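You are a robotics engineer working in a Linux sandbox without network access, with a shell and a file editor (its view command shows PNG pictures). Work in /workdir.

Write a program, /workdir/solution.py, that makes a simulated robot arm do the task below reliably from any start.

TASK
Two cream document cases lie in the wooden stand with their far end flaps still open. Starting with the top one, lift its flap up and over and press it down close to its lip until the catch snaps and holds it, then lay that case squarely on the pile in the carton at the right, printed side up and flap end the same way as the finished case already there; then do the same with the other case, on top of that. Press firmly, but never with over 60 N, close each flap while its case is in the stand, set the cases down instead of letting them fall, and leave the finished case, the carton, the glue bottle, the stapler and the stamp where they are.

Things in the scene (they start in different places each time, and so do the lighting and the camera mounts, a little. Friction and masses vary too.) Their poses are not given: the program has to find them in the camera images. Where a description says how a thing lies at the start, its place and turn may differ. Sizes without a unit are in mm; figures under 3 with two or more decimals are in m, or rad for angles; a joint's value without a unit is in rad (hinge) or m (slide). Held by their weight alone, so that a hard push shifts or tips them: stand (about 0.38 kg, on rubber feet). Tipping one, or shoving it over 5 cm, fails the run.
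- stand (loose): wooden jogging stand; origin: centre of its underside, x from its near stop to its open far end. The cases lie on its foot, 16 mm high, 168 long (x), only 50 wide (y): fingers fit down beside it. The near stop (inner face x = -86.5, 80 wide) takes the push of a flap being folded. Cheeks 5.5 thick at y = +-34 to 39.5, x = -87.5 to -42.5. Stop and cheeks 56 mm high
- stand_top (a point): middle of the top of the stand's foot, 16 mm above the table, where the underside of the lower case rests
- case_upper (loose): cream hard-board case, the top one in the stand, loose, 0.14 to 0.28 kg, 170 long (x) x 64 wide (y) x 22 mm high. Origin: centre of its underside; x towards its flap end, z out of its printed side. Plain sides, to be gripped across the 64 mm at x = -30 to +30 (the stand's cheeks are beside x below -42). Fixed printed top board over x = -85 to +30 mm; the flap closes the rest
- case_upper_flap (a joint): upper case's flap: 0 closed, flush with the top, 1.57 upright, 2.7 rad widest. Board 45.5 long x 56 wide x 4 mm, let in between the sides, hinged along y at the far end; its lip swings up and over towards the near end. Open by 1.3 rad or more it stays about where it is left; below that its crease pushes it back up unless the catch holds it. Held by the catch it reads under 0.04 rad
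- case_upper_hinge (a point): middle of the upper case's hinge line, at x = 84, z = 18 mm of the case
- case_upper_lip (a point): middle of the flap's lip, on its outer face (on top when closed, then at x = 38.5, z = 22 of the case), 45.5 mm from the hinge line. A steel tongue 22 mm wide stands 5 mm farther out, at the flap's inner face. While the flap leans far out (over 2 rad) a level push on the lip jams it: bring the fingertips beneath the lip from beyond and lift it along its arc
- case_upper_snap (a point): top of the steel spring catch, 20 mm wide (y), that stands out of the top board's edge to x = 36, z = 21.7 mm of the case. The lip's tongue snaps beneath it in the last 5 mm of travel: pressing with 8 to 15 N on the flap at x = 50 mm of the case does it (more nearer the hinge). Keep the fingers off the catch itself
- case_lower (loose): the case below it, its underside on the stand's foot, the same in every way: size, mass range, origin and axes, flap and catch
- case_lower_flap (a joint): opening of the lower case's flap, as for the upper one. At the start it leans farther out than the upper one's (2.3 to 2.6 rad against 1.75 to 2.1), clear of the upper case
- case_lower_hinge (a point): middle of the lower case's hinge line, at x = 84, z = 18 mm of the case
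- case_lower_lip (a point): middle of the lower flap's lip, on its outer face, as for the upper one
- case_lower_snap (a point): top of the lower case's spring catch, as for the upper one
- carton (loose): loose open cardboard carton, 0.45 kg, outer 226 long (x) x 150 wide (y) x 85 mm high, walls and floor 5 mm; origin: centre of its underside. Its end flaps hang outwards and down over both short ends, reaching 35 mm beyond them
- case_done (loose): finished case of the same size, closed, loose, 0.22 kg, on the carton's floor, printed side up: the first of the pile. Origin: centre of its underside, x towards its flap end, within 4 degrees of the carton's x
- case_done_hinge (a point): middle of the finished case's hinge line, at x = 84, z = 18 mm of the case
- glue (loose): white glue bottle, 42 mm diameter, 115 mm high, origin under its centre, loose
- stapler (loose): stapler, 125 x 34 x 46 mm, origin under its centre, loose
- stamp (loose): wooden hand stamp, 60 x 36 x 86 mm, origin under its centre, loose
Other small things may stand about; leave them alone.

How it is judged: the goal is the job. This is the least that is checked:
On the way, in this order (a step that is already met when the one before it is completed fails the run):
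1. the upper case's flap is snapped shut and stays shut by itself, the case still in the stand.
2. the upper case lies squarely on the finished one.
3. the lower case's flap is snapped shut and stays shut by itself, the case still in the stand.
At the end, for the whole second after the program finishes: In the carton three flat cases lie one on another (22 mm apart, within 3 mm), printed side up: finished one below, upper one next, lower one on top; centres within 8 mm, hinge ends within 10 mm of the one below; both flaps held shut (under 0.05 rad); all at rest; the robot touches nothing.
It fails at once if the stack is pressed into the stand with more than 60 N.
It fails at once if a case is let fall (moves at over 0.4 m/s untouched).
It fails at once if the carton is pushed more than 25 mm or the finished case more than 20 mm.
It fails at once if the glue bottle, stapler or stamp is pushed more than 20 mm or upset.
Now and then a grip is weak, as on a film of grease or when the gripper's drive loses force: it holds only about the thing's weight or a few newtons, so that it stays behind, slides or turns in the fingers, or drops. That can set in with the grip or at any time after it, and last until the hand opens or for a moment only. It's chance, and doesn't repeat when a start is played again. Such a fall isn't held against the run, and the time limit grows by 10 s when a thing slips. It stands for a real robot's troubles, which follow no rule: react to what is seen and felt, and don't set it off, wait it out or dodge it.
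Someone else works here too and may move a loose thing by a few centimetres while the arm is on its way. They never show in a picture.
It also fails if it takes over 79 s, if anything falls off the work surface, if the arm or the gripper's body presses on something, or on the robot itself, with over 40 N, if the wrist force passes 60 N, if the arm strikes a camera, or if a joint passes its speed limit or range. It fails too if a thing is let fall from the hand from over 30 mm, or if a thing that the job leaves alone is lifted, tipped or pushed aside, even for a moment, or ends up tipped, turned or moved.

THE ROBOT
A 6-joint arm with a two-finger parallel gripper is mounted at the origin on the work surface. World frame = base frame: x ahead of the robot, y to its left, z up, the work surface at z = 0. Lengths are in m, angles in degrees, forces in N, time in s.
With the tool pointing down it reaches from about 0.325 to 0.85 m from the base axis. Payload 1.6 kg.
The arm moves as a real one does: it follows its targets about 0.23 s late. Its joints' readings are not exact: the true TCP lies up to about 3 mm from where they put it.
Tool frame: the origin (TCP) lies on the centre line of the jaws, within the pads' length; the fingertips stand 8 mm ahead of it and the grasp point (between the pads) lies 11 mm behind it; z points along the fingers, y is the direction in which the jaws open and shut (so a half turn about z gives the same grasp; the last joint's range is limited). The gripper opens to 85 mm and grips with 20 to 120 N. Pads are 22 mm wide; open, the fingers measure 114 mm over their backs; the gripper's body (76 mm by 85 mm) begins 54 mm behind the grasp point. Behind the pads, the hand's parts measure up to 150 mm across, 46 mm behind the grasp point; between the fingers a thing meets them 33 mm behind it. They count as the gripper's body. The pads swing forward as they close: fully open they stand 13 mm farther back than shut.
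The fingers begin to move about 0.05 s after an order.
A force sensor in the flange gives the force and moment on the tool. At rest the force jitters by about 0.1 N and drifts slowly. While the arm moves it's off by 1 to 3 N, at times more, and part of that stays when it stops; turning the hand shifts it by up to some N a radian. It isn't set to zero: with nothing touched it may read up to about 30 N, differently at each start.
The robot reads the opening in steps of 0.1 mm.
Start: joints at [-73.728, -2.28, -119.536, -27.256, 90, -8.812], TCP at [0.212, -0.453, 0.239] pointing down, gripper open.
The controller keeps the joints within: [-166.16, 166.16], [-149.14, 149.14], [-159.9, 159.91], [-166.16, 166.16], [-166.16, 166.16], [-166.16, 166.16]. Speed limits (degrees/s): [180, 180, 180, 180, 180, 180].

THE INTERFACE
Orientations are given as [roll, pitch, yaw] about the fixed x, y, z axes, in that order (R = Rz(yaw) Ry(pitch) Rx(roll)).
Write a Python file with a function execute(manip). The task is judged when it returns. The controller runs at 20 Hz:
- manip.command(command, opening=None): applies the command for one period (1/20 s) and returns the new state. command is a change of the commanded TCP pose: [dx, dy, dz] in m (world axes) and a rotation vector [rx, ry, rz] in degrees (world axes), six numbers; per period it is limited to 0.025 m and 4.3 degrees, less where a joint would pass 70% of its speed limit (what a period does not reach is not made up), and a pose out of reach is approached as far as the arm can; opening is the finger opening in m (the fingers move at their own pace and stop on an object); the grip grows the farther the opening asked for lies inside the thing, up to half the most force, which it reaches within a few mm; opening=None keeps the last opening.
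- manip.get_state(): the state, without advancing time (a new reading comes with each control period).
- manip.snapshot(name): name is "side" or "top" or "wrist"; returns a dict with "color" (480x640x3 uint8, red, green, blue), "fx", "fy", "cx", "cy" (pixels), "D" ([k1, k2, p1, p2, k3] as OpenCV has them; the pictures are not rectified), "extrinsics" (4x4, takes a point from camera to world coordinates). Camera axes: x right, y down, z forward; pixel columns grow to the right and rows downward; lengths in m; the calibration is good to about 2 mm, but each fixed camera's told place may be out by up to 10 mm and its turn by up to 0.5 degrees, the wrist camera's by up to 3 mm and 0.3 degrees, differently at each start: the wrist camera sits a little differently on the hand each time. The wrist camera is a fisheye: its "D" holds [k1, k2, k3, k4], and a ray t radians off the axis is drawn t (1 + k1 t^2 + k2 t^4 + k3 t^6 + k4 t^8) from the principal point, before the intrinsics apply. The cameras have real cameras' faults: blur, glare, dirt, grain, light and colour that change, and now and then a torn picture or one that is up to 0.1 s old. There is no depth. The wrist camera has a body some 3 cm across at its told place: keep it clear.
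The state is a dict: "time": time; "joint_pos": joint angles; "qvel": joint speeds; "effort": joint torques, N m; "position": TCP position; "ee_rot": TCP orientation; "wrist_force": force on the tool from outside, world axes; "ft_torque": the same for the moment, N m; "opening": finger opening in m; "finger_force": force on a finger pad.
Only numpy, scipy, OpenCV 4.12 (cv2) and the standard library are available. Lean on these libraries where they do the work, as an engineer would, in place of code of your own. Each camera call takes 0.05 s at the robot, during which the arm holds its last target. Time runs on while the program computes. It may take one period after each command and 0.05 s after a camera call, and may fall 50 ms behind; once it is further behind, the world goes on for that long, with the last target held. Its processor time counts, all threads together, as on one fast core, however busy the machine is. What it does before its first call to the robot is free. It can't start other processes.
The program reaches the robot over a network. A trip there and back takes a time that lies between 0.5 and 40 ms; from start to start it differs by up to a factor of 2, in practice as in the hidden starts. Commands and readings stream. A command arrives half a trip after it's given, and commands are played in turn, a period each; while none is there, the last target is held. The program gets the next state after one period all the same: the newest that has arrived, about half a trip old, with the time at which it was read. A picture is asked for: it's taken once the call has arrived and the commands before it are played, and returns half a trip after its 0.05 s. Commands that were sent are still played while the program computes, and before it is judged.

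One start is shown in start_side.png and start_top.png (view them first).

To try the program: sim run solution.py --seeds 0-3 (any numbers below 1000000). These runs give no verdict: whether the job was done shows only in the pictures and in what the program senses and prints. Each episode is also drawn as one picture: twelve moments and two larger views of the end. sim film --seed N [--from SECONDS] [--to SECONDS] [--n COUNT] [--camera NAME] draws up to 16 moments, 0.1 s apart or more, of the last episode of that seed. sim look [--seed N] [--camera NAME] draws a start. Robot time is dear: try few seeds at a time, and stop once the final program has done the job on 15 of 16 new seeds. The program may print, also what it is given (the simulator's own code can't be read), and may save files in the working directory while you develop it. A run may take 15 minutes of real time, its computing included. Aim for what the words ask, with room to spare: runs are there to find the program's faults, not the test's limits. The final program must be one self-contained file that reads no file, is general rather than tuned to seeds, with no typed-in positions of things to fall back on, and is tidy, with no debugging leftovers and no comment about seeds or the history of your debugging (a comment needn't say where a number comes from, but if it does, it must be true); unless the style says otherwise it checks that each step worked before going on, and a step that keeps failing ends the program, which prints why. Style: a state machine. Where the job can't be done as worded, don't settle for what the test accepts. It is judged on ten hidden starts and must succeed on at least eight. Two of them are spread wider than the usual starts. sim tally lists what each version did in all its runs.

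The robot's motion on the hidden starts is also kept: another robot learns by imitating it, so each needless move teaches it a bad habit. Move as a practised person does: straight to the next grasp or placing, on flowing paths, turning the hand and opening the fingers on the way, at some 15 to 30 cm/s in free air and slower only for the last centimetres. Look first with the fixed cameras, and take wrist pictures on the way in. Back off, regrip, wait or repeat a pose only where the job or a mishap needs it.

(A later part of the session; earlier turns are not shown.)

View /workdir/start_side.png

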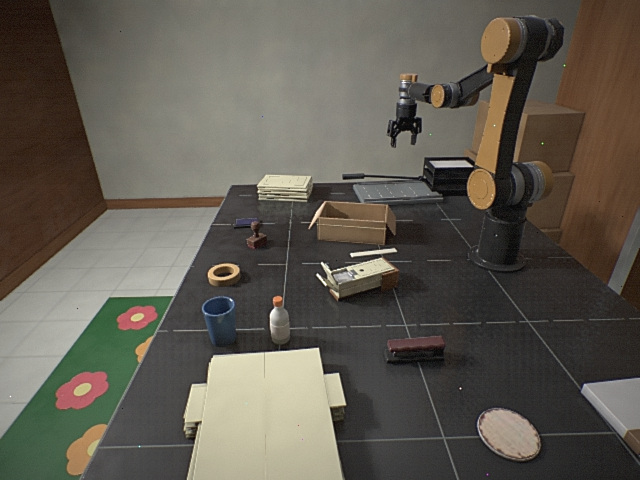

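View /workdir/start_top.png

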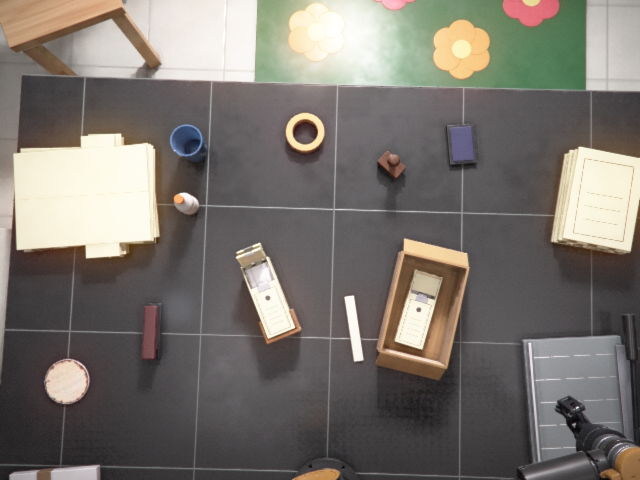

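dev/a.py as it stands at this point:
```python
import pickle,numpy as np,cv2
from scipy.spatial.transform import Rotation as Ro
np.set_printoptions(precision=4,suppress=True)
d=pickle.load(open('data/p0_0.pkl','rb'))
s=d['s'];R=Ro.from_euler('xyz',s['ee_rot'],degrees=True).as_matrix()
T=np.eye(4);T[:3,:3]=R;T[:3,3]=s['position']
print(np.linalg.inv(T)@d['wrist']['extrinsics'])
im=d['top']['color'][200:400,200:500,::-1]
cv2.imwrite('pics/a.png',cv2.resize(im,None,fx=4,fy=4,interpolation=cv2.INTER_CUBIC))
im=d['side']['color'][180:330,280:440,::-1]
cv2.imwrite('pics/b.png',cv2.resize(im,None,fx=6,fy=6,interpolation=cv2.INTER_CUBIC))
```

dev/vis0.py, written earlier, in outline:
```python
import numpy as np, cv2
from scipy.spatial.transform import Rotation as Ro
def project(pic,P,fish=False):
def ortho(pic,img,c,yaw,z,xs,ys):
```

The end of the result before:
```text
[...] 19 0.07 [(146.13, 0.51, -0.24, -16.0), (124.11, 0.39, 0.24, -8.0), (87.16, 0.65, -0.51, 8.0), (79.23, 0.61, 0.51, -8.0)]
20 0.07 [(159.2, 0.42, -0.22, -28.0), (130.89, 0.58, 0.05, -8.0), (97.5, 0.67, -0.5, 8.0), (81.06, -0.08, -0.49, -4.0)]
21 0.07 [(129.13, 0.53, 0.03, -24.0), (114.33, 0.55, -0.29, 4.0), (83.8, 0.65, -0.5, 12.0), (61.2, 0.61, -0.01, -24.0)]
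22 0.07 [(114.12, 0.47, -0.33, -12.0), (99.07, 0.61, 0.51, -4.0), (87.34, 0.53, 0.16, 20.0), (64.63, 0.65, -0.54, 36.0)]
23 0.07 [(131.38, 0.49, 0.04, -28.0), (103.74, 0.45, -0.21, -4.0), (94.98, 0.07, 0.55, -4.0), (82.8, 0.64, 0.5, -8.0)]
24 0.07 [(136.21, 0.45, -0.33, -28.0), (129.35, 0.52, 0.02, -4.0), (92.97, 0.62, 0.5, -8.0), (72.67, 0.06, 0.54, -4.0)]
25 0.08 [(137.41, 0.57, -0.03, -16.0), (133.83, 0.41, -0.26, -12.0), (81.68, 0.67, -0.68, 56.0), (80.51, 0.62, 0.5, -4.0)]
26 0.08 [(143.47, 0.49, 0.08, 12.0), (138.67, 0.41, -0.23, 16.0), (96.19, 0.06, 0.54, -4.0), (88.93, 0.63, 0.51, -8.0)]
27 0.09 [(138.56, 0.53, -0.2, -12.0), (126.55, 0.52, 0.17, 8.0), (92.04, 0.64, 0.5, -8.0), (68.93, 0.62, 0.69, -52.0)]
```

```bash
cd /workdir; sed '/^if __name__/,$d' dev/vis0.py > dev/probe1.py; cat >> dev/probe1.py <<'E'
import pickle
class A:
    def __init__(s,m):
        s.m=m;s.s=m.get_state();s.p=s.s['position'].copy();s.R=Ro.from_euler('xyz',s.s['ee_rot'],degrees=True);s.log=[];s.pics=[]
    def step(s,p,R,o=None):
        s.s=s.m.command(np.r_[p-s.p,np.degrees((R*s.R.inv()).as_rotvec())],o);s.p=p.copy();s.R=R
        s.log.append((p.copy(),dict(s.s)))
    def go(s,p,yaw,T,o=None,snap=0):
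        R=Ro.from_euler('xyz',[np.pi,0,yaw]);p0,R0=s.p.copy(),s.R;n=int(T*20);rv=(R*R0.inv()).as_rotvec()
        for i in range(1,n+1):
            t=i/n;t=t*t*(3-2*t);s.step(p0+(p-p0)*t,Ro.from_rotvec(rv*t)*R0,o)
            if snap and i%snap==0:s.snap('mv')
    def wait(s,n,o=None):
        for i in range(n):s.step(s.p,s.R,o)
    def snap(s,tag,c='wrist'):
        p=s.m.snapshot(c);p['tag']=tag;p['s']=dict(s.s);p['s2']=s.m.get_state();p['i']=len(s.log);s.pics.append(p);return p
def execute(m):
    a=A(m);top=a.snap('top','top');a.snap('start');k=[o for o in coarse(top) if abs(o[2])<.45][:2];k.sort(key=lambda o:o[2]);d,u=k
    P=lambda o,x,y,z:np.array([o[1]+np.cos(o[3])*x-np.sin(o[3])*y,o[2]+np.sin(o[3])*x+np.cos(o[3])*y,z])
    a.go(P(d,0,0,.16),d[3],2);a.wait(10);a.snap('done16')
    a.go(P(u,0,0,.18),u[3],2,snap=8);a.wait(10);a.snap('up18')
    a.go(P(u,.07,0,.16),u[3],1,0);a.wait(10);a.snap('up16x70')
    a.go(P(u,.13,0,.125),u[3],1,0);a.wait(10);a.snap('x130')
    a.go(P(u,-.02,0,.125),u[3],1,0)
    a.go(P(u,-.02,0,.078),u[3],1,0);a.wait(10);a.snap('low')
    f0=a.s['wrist_force'].copy()
    for i in range(120):
        a.step(a.p-[0,0,.0002],a.R)
        if a.s['wrist_force'][2]-f0[2]>4:break
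    a.wait(12);a.snap('touch')
    for p,s in a.log[-24:]:print(round(s['time'],2),np.round(p[2]*1e3,2),np.round(s['position']*1e3,2),np.round(s['wrist_force']-f0,1))
    a.go(P(u,0,0,.10),u[3],.8,None);a.wait(14,.085);a.snap('open');a.wait(12,.064);a.snap('o64')
    pickle.dump((a.log,a.pics,k),open(f'data/p1_{int(u[2]*1000)}.pkl','wb'))
E
sim run dev/probe1.py --seeds 2; sim run dev/probe1.py --seeds 11; ls data
```

```text
seed 2: ran (19.33 s, 0.07 s of it while the program computed)
  peaks (forces smoothed over 0.04 s; joint_speed as a share of its limit): {'wrist_N': 12.05, 'joint_speed': 0.27}
  printed:
    14.49 66.8 [434.41 183.63  69.52] [0.4 0.2 0.2]
    14.54 66.6 [434.42 183.64  69.32] [-0.3  0.2 -0.1]
    14.59 66.4 [434.42 183.64  69.14] [0.2 0.5 0.2]
    14.64 66.2 [434.43 183.63  68.94] [0.2 0.7 0.2]
    14.69 66.0 [434.42 183.63  68.73] [0.4 0.3 0.1]
    14.74 65.8 [434.44 183.63  68.55] [0.2 0.3 0.3]
    14.79 65.6 [434.43 183.64  68.33] [-0.1 -0.1  0. ]
    14.84 65.4 [434.41 183.67  68.11] [ 0.   0.  -0.2]
    14.89 65.2 [434.4  183.7   67.93] [-0.   0.5 -0. ]
    14.94 65.0 [434.42 183.7   67.76] [-1.  -0.2  1.9]
    14.99 64.8 [434.54 183.75  67.73] [-1.4 -0.3  3.4]
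    15.04 64.6 [434.72 183.8   67.76] [-1.7 -0.3  5.1]
    15.09 64.6 [434.84 183.83  67.69] [-2.5  0.1  6.7]
    15.14 64.6 [435.   183.88  67.7 ] [-2.1 -0.1  8.2]
    15.19 64.6 [435.12 183.89  67.67] [-2.8 -0.3  9. ]
    15.24 64.6 [435.26 183.95  67.7 ] [-2.9 -0.4  9.9]
    15.29 64.6 [435.31 183.95  67.67] [-3.  -0.6 10.6]
    15.34 64.6 [435.36 183.98  67.66] [-2.9 -0.4 10.7]
    15.39 64.6 [435.41 183.99  67.68] [-3.  -0.4 11. ]
    15.44 64.6 [435.43 183.98  67.66] [-2.8 -0.3 11.2]
    15.49 64.6 [435.42 183.98  67.64] [-3.  -0.4 11.5]
    15.54 64.6 [435.46 184.02  67.69] [-3.1 -0.4 11.2]
    15.59 64.6 [435.47 184.01  67.67] [-3.1 -0.4 11.4]
    15.64 64.6 [435.46 183.99  67.66] [-3.1 -0.4 11.5]
seed 2 drawn, picture: /workdir/pics/film_3_2.png
1 run
seed 11: ran (19.2 s, 0.07 s of it while the program computed)
  peaks (forces smoothed over 0.04 s; joint_speed as a share of its limit): {'wrist_N': 11.11, 'joint_speed': 0.22}
  printed:
    14.38 66.8 [507.39 102.82  69.5 ] [-0.5  0.4 -0. ]
    14.43 66.6 [507.37 102.8   69.31] [-0.5  0.4 -0. ]
    14.47 66.4 [507.37 102.83  69.1 ] [-0.2  0.5  0.1]
    14.53 66.2 [507.38 102.85  68.93] [-0.2  0.2  0.5]
    14.57 66.0 [507.37 102.83  68.73] [-0.4 -0.1  0.3]
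    14.62 65.8 [507.39 102.8   68.51] [-0.1  0.3  0.1]
    14.68 65.6 [507.36 102.82  68.3 ] [-0.3  0.4  0.6]
    14.72 65.4 [507.38 102.81  68.1 ] [-0.2  0.4  0.5]
    14.78 65.2 [507.37 102.82  67.91] [-0.1  0.3  0.2]
    14.82 65.0 [507.48 102.83  67.84] [-0.9  0.5  2.1]
    14.88 64.8 [507.63 102.84  67.84] [-1.1  0.5  3.8]
    14.93 64.6 [507.77 102.84  67.81] [-1.4  0.5  5.6]
    14.97 64.6 [507.91 102.85  67.8 ] [-1.3  0.3  6.7]
    15.03 64.6 [508.05 102.87  67.78] [-2.   0.4  8. ]
    15.07 64.6 [508.17 102.86  67.77] [-2.2  0.2  9. ]
    15.12 64.6 [508.28 102.89  67.77] [-2.3  0.4  9.3]
    15.18 64.6 [508.35 102.87  67.77] [-2.5  0.4  9.8]
    15.22 64.6 [508.35 102.91  67.72] [-2.4  0.5  9.7]
    15.28 64.6 [508.43 102.89  67.76] [-2.4  0.5 10.2]
    15.32 64.6 [508.42 102.89  67.73] [-2.5  0.4 10.1]
    15.38 64.6 [508.43 102.89  67.74] [-2.2  0.4 10. ]
    15.43 64.6 [508.47 102.89  67.77] [-2.2  0.7 10.4]
    15.47 64.6 [508.47 102.89  67.76] [-2.6  0.4 10.5]
    15.53 64.6 [508.45 102.91  67.73] [-2.6  0.7 10.3]
seed 11 drawn, picture: /workdir/pics/film_4_11.png
1 run
look
p0_0.pkl
p0_1.pkl
p1_185.pkl
p1_96.pkl
```

```bash
cd /workdir; cat > dev/a.py <<'E'
import pickle,numpy as np,cv2
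from scipy.spatial.transform import Rotation as Ro
np.set_printoptions(precision=2,suppress=True,linewidth=200)
for n in (185,96):
    log,pics,k=pickle.load(open(f'data/p1_{n}.pkl','rb'))
    ims=[]
    for p in pics[1:]:
        s=p['s2'];R=Ro.from_euler('xyz',s['ee_rot'],degrees=True).as_matrix()
        T=np.eye(4);T[:3,:3]=R;T[:3,3]=s['position']
        print(p['tag'],round(p['s']['time'],3),round(s['time'],3),(np.linalg.inv(T)@p['extrinsics'])[:3,3]*1e3,s['opening'],s['ee_rot'],(s['position']-log[p['i']-1][0])*1e3, s['wrist_force'])
        if p['tag'] not in('mv','start','touch'): ims.append(p['color'][...,::-1])
    ims+= [pics[5]['color'][...,::-1],pics[6]['color'][...,::-1]]
    cv2.imwrite(f'pics/w{n}.png',np.vstack([np.hstack(ims[i*3:i*3+3]) for i in range(3)]))
for p,s in log[:100:2]: print(round(s['time'],3),p*1e3,s['position']*1e3,s['wrist_force'])
print([ (round(s['time'],2),round(s['opening']*1e3,1)) for p,s in log[-27:]])
print([ (round(s['time'],2),round(s['opening']*1e3,1),round(s['finger_force'],1)) for p,s in log[98:125]])
E
python3 dev/a.py
```

View /workdir/pics/w185.png

View /workdir/pics/w96.png

```text
start 0.0 0.167 [  77.91   -0.99 -135.09] 0.085405 [-179.99    0.27  -64.91] [-242.46 -636.49  137.59] [ -0.37  -2.9  -11.94]
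done16 2.742 2.833 [  77.79   -0.93 -135.1 ] 0.085405 [-179.99   -0.29   23.95] [ 0.22 -1.39  1.71] [ -1.37  -0.56 -11.77]
mv 3.233 3.325 [  76.27    3.88 -134.69] 0.085405 [179.91  -0.15  22.81] [  2.85 -24.24   0.41] [ -0.63  -1.78 -11.74]
mv 3.725 3.817 [  75.34    9.16 -134.15] 0.085405 [179.86  -0.34  18.09] [  6.13 -43.26   0.13] [ -1.14  -0.49 -11.  ]
mv 4.217 4.317 [  76.44   13.26 -134.19] 0.085405 [179.92  -0.42  11.08] [  7.1  -45.52   0.08] [ -0.38  -0.84 -11.52]
mv 4.717 4.817 [  78.33   11.05 -133.96] 0.085405 [179.97  -0.39   4.53] [  4.43 -35.46   0.19] [  0.47   0.15 -12.03]
mv 5.217 5.308 [  78.31    2.86 -134.87] 0.085405 [-179.84   -0.36    0.66] [  0.75 -10.76   1.56] [ -0.74  -0.36 -12.94]
up18 5.808 5.9 [  77.89   -0.97 -135.07] 0.085405 [-180.     -0.27   -0.03] [ 0.41 -1.44  1.67] [ -0.66  -1.28 -11.68]
up16x70 7.4 7.492 [  77.85   -0.97 -135.07] 0.0 [179.95  -0.28  -0.04] [ 0.41 -1.7   1.76] [ -1.06  -0.85 -11.65]
x130 8.992 9.092 [  77.88   -0.97 -135.12] 0.0 [179.95  -0.28  -0.06] [ 0.5  -1.98  1.79] [ -0.64  -1.43 -11.77]
low 11.592 11.692 [  77.91   -1.01 -135.11] 0.0 [180.    -0.28  -0.01] [ 0.46 -1.34  1.81] [ -0.67  -1.45 -11.45]
touch 15.642 15.733 [  77.9    -1.   -135.04] 0.0 [-179.96   -0.52    0.  ] [ 1.47 -1.01  3.07] [-3.54 -1.61  0.08]
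open 17.233 17.325 [  77.9    -0.98 -135.03] 0.08497 [179.98  -0.27  -0.01] [ 0.38 -1.35  1.65] [ -0.7   -1.06 -12.49]
o64 17.925 18.017 [  77.91   -1.01 -135.07] 0.063945 [179.99  -0.26  -0.01] [ 0.38 -1.34  1.65] [ -0.85  -1.31 -12.31]
start 0.0 0.15 [  77.91   -1.   -135.08] 0.085405 [-179.99    0.27  -64.91] [-313.71 -547.54  137.59] [-6.54  4.19 -5.19]
done16 2.725 2.817 [  77.84   -0.91 -135.07] 0.085405 [179.99  -0.27 -12.04] [ 0.22 -1.47  1.75] [-4.73  4.37 -4.77]
mv 3.217 3.3 [  78.64    4.79 -134.67] 0.085405 [179.87  -0.19 -12.62] [ -1.78 -26.13   0.23] [-4.85  3.8  -5.56]
mv 3.7 3.783 [  79.94   10.8  -134.36] 0.085405 [179.94  -0.27 -14.98] [ -2.67 -46.74  -0.29] [-4.62  4.39 -5.05]
mv 4.183 4.267 [  81.22   12.61 -134.35] 0.085405 [179.96  -0.43 -18.37] [ -2.02 -52.11  -0.06] [-5.02  4.79 -6.33]
mv 4.667 4.75 [  81.5    10.3  -133.78] 0.085405 [180.    -0.38 -21.61] [ -2.64 -40.5    0.14] [-4.64  5.38 -5.75]
mv 5.15 5.233 [  79.28    3.18 -134.92] 0.085405 [-179.86   -0.32  -23.56] [ -1.09 -11.69   1.7 ] [-4.92  4.97 -4.92]
up18 5.733 5.825 [  77.93   -0.95 -135.03] 0.085405 [180.    -0.27 -24.02] [ 0.38 -1.47  1.71] [-4.92  3.78 -4.88]
up16x70 7.325 7.408 [  77.86   -0.97 -135.08] 0.0 [179.96  -0.28 -24.01] [ 0.3  -1.38  1.77] [-5.42  4.22 -4.96]
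x130 8.908 8.992 [  77.87   -0.96 -135.09] 0.0 [179.95  -0.29 -24.02] [ 0.34 -1.58  1.82] [-5.39  4.07 -4.54]
low 11.492 11.575 [  77.9   -1.  -135.1] 0.0 [180.    -0.28 -24.01] [ 0.45 -1.32  1.83] [-4.55  4.02 -4.71]
touch 15.525 15.608 [  77.9    -0.99 -135.04] 0.0 [-179.9    -0.49  -24.01] [ 1.51 -1.27  3.15] [-7.27  4.5   6.29]
open 17.108 17.2 [  77.91   -0.99 -135.06] 0.08497 [179.98  -0.27 -24.04] [ 0.41 -1.64  1.63] [-5.3   4.27 -5.45]
o64 17.8 17.883 [  77.92   -0.98 -135.06] 0.063945 [179.99  -0.27 -24.04] [ 0.43 -1.6   1.67] [-4.98  4.45 -4.94]
0.275 [ 212.08 -451.24  237.46] [ 211.53 -451.52  237.61] [-6.4   4.34 -4.95]
0.375 [ 216.05 -449.26  236.36] [ 211.55 -451.5   237.6 ] [-6.44  4.52 -4.86]
0.475 [ 223.57 -445.5   234.27] [ 211.71 -451.6   237.76] [-6.84  3.91 -5.45]
0.575 [ 234.24 -440.17  231.31] [ 214.94 -450.96  238.56] [-6.58  4.21 -5.35]
0.675 [ 247.63 -433.48  227.59] [ 221.49 -448.21  237.65] [-6.64  3.88 -5.66]
0.775 [ 263.33 -425.64  223.23] [ 230.84 -443.6   234.74] [-6.03  3.97 -5.16]
0.875 [ 280.91 -416.86  218.34] [ 242.92 -437.69  231.17] [-6.16  2.63 -4.95]
0.975 [ 299.96 -407.34  213.05] [ 257.29 -430.65  227.02] [-6.37  3.32 -4.72]
1.075 [ 320.06 -397.3   207.47] [ 273.65 -422.6   222.44] [-6.53  4.3  -5.03]
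1.175 [ 340.79 -386.95  201.71] [ 291.65 -413.77  217.5 ] [-6.32  3.57 -5.94]
1.275 [ 361.73 -376.49  195.9 ] [ 310.67 -403.91  211.68] [-6.47  4.81 -5.1 ]
1.375 [ 382.45 -366.13  190.14] [ 330.24 -393.13  204.94] [-6.45  2.79 -5.97]
1.475 [ 402.55 -356.09  184.56] [ 350.67 -382.92  199.27] [-5.24  3.04 -5.61]
1.575 [ 421.6  -346.58  179.26] [ 371.11 -372.68  193.6 ] [-6.63  3.31 -3.86]
1.675 [ 439.18 -337.79  174.38] [ 391.26 -362.52  188.1 ] [-5.67  4.46 -4.67]
1.775 [ 454.88 -329.95  170.02] [ 410.81 -352.43  182.75] [-4.73  4.78 -3.79]
1.875 [ 468.27 -323.26  166.3 ] [ 429.72 -342.29  177.75] [-5.46  3.96 -4.  ]
1.975 [ 478.94 -317.93  163.33] [ 445.98 -333.94  173.17] [-4.79  4.77 -5.55]
2.075 [ 486.47 -314.17  161.24] [ 460.33 -327.1   169.53] [-4.81  5.01 -4.39]
2.175 [ 490.43 -312.19  160.14] [ 472.12 -321.79  166.61] [-4.27  4.17 -5.76]
2.275 [ 490.95 -311.93  160.  ] [ 480.85 -317.87  164.37] [-4.54  4.36 -4.84]
2.375 [ 490.95 -311.93  160.  ] [ 486.34 -315.35  162.89] [-3.95  4.75 -4.94]
2.475 [ 490.95 -311.93  160.  ] [ 489.1  -314.19  162.23] [-4.91  4.26 -4.24]
2.575 [ 490.95 -311.93  160.  ] [ 490.35 -313.71  161.96] [-5.02  4.32 -4.68]
2.675 [ 490.95 -311.93  160.  ] [ 490.88 -313.52  161.82] [-4.97  4.36 -4.78]
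2.867 [ 491.01 -311.18  160.04] [ 491.25 -313.41  161.79] [-4.89  4.43 -4.69]
2.967 [ 491.5  -305.39  160.32] [ 491.32 -313.28  161.74] [-5.08  4.2  -4.42]
3.067 [ 492.42 -294.4   160.86] [ 491.58 -313.04  161.84] [-4.44  4.41 -4.34]
3.167 [ 493.73 -278.83  161.62] [ 491.33 -309.36  161.67] [-5.1   3.55 -4.99]
3.35 [ 495.37 -259.27  162.58] [ 493.49 -289.04  162.72] [-5.42  4.47 -4.87]
3.45 [ 497.3  -236.35  163.71] [ 495.52 -276.67  163.46] [-3.79  3.97 -4.14]
3.55 [ 499.46 -210.67  164.96] [ 495.48 -265.04  164.15] [-5.72  3.24 -3.41]
3.65 [ 501.8  -182.85  166.33] [ 497.27 -246.3   165.11] [-5.    4.99 -4.07]
3.833 [ 504.27 -153.5   167.77] [ 501.67 -202.37  167.35] [-3.95  4.66 -5.62]
3.933 [ 506.81 -123.24  169.25] [ 503.64 -182.1   168.33] [-4.4   4.19 -5.05]
4.033 [509.38 -92.66 170.75] [ 504.77 -162.99  169.36] [-4.08  3.67 -4.65]
4.133 [511.92 -62.4  172.23] [ 507.5  -137.57  170.95] [-5.79  2.89 -7.29]
4.317 [514.39 -33.05 173.67] [512.47 -85.11 173.63] [-4.25  3.31 -7.  ]
4.417 [516.73  -5.23 175.04] [514.1  -62.89 174.62] [-4.01  4.15 -5.18]
4.517 [518.89  20.45 176.29] [515.42 -43.22 175.5 ] [-4.63  4.03 -5.13]
4.617 [520.82  43.37 177.42] [516.24 -19.55 175.38] [-6.34  4.27 -6.11]
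4.8 [522.46  62.93 178.38] [519.93  25.54 178.81] [-5.48  5.33 -4.45]
4.9 [523.77  78.51 179.14] [520.9   41.8  179.68] [-5.7   4.61 -5.19]
5.0 [524.69  89.49 179.68] [521.94  56.29 180.43] [-4.9   2.24 -4.92]
5.1 [525.18  95.28 179.96] [522.95  70.16 181.09] [-6.03  4.27 -4.34]
5.283 [525.24  96.04 180.  ] [524.57  87.73 181.8 ] [-4.71  4.32 -4.71]
5.383 [525.24  96.04 180.  ] [525.06  91.76 181.81] [-5.06  4.35 -4.47]
5.483 [525.24  96.04 180.  ] [525.36  93.45 181.78] [-4.88  4.22 -5.04]
5.583 [525.24  96.04 180.  ] [525.5   94.14 181.73] [-5.26  3.92 -4.74]
5.683 [525.24  96.04 180.  ] [525.58  94.4  181.7 ] [-5.17  4.09 -5.05]
[(16.41, 0.0), (16.46, 0.0), (16.51, 1.4), (16.56, 8.4), (16.61, 15.8), (16.66, 23.3), (16.71, 30.7), (16.76, 38.3), (16.81, 45.7), (16.86, 53.2), (16.91, 60.5), (16.96, 67.7), (17.01, 74.5), (17.06, 81.1), (17.11, 84.8), (17.25, 85.0), (17.3, 83.7), (17.35, 77.3), (17.4, 70.5), (17.45, 64.5), (17.5, 63.9), (17.55, 63.9), (17.6, 63.9), (17.65, 63.9), (17.7, 63.9), (17.75, 63.9), (17.8, 63.9)]
[(5.68, 85.4, 0.0), (5.73, 85.4, 0.0), (5.88, 85.4, 0.0), (5.92, 84.0, 0.0), (5.97, 77.7, 0.0), (6.03, 70.9, 0.0), (6.08, 63.9, 0.0), (6.12, 56.6, 0.0), (6.17, 49.0, 0.0), (6.22, 41.3, 0.0), (6.28, 33.5, 0.0), (6.33, 25.5, 0.0), (6.38, 17.5, 0.0), (6.42, 9.7, 0.0), (6.47, 2.2, 0.0), (6.53, 0.0, 0.0), (6.58, 0.0, 0.0), (6.62, 0.0, 0.0), (6.67, 0.0, 0.0), (6.72, 0.0, 0.0), (6.78, 0.0, 0.0), (6.83, 0.0, 0.0), (6.88, 0.0, 0.0), (6.92, 0.0, 0.0), (6.97, 0.0, 0.0), (7.03, 0.0, 0.0), (7.08, 0.0, 0.0)]
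```

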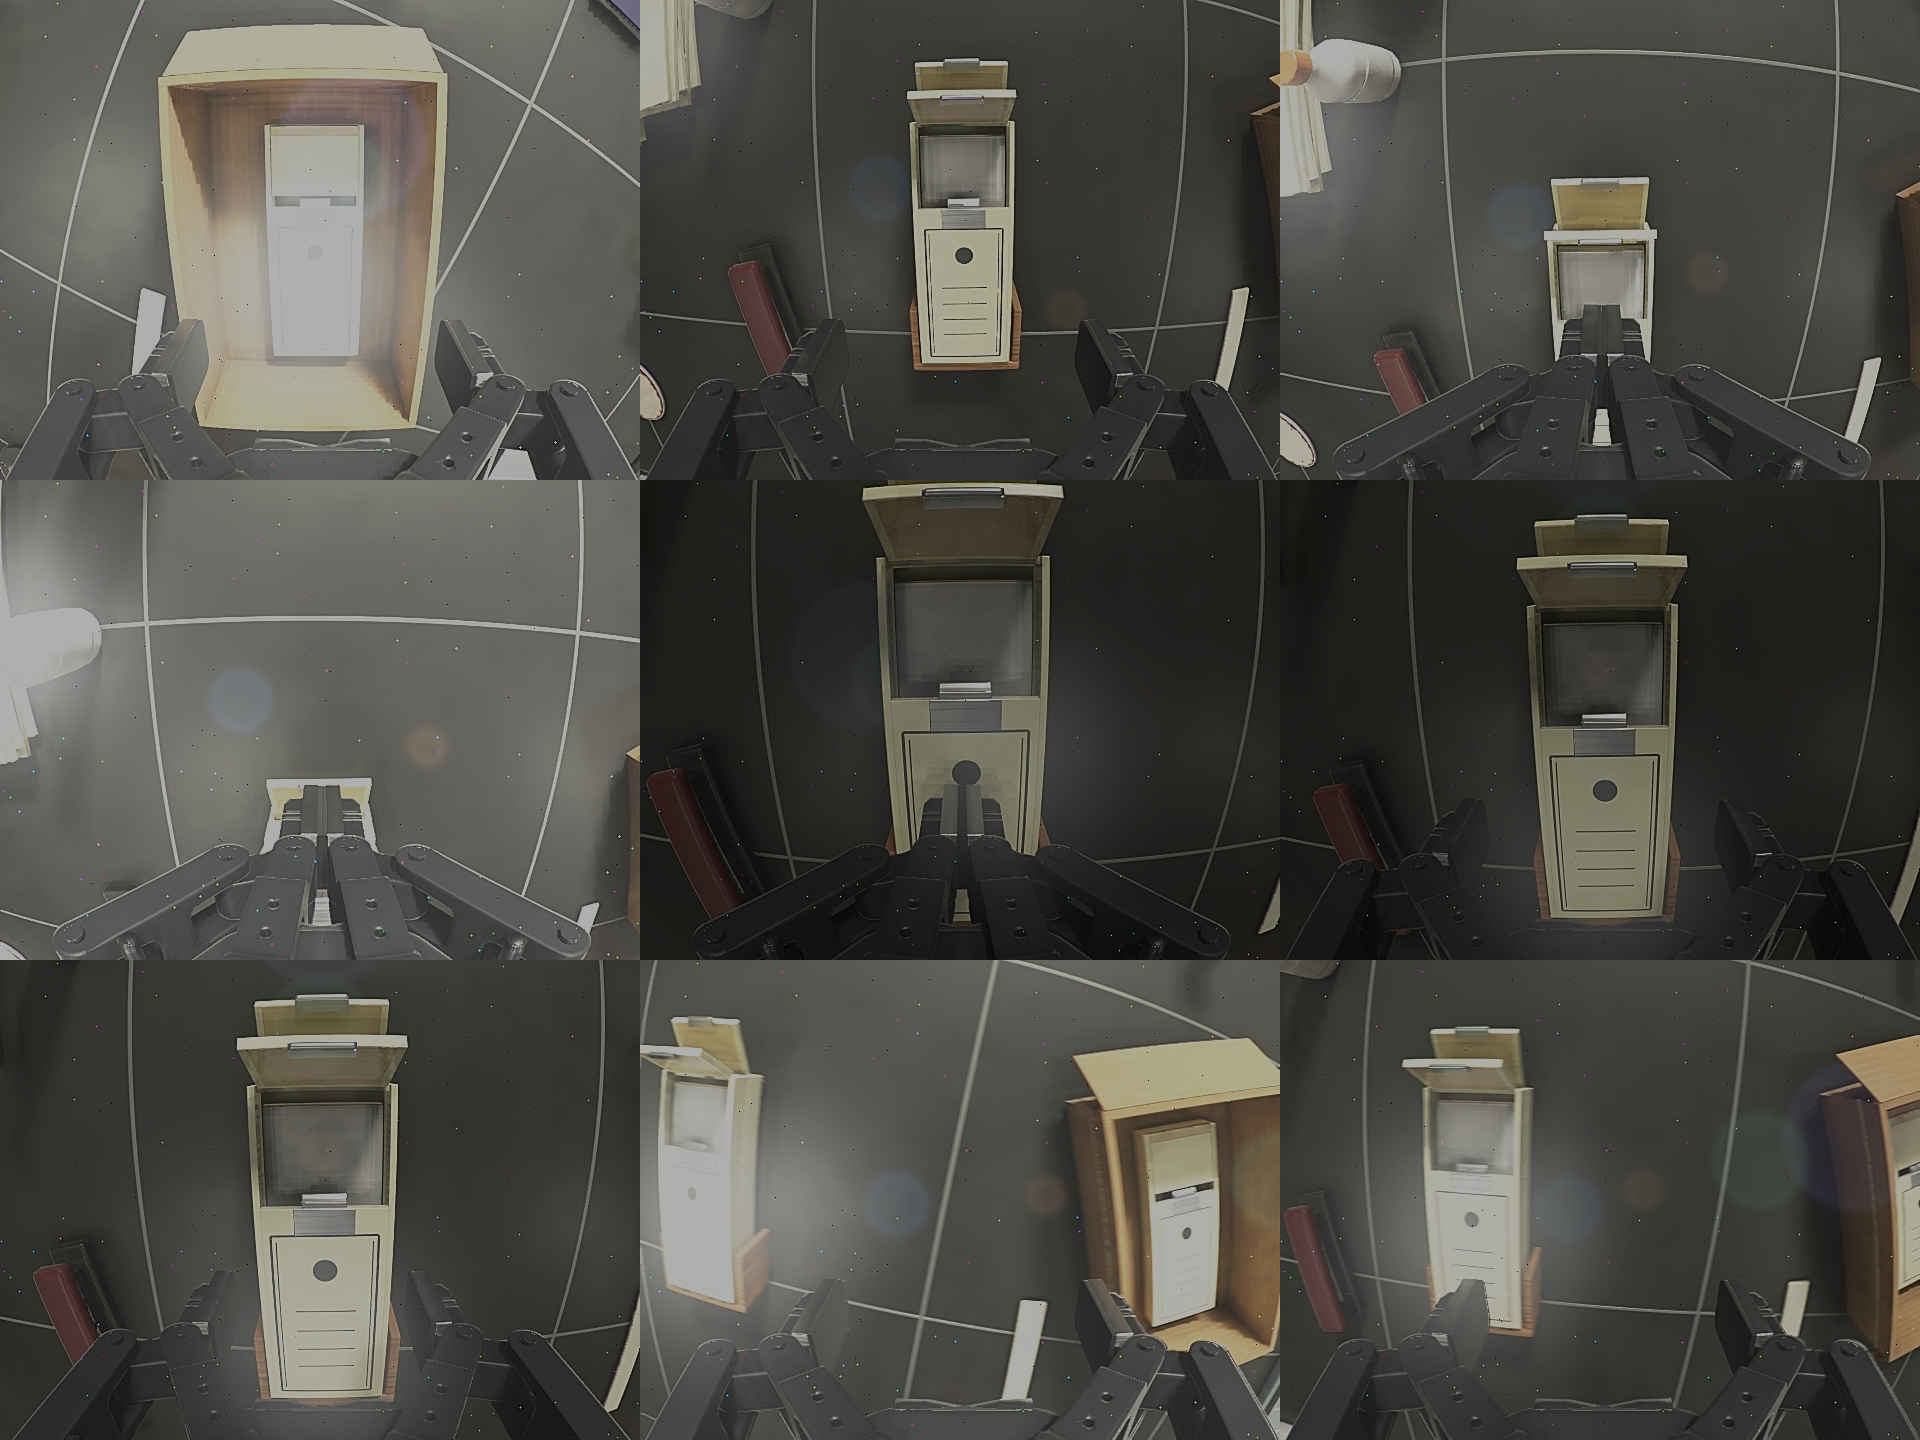

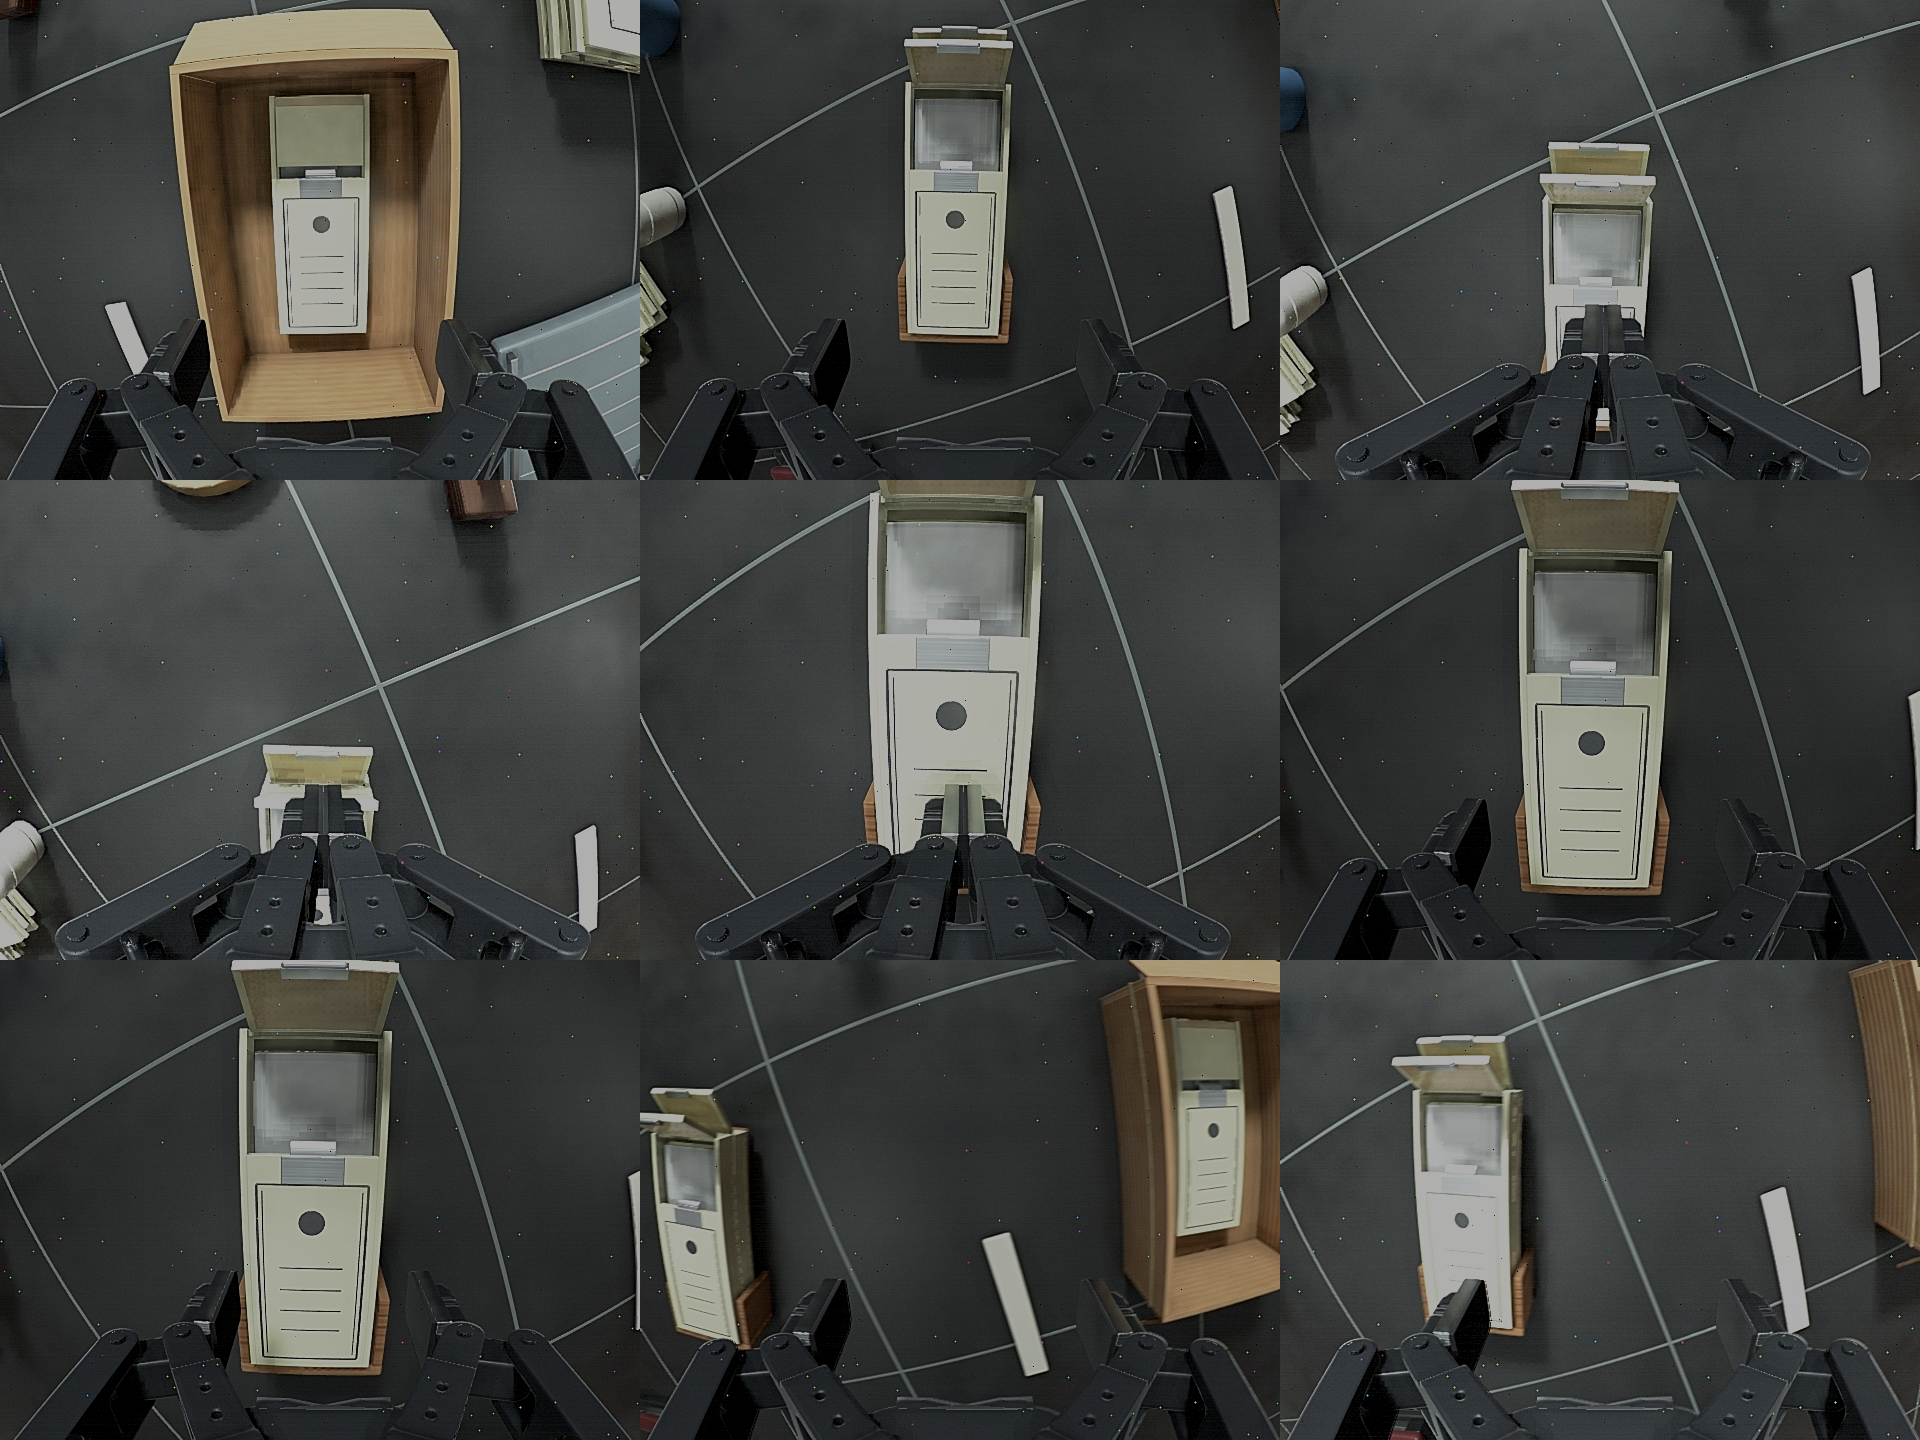

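```bash
cd /workdir; cat > dev/a.py <<'E'
import pickle,numpy as np,cv2,sys
sys.path.insert(0,'dev')
from vis0 import *
out=[]
for n,tag,w,z in ((185,'open',1,.06),(96,'open',1,.06),(96,'done16',0,.027)):
    log,pics,k=pickle.load(open(f'data/p1_{n}.pkl','rb'))
    p=[p for p in pics if p['tag']==tag][0];o=k[w]
    im=ortho(p,p['color'],o[1:3],o[3],z,np.arange(-.12,.12,.0002),np.arange(-.05,.05,.0002))[...,::-1].copy()
    im=cv2.convertScaleAbs(im,alpha=1.4)
    out.append(im)
cv2.imwrite('pics/a.png',np.vstack(out))
E
python3 dev/a.py
```

View /workdir/pics/a.png

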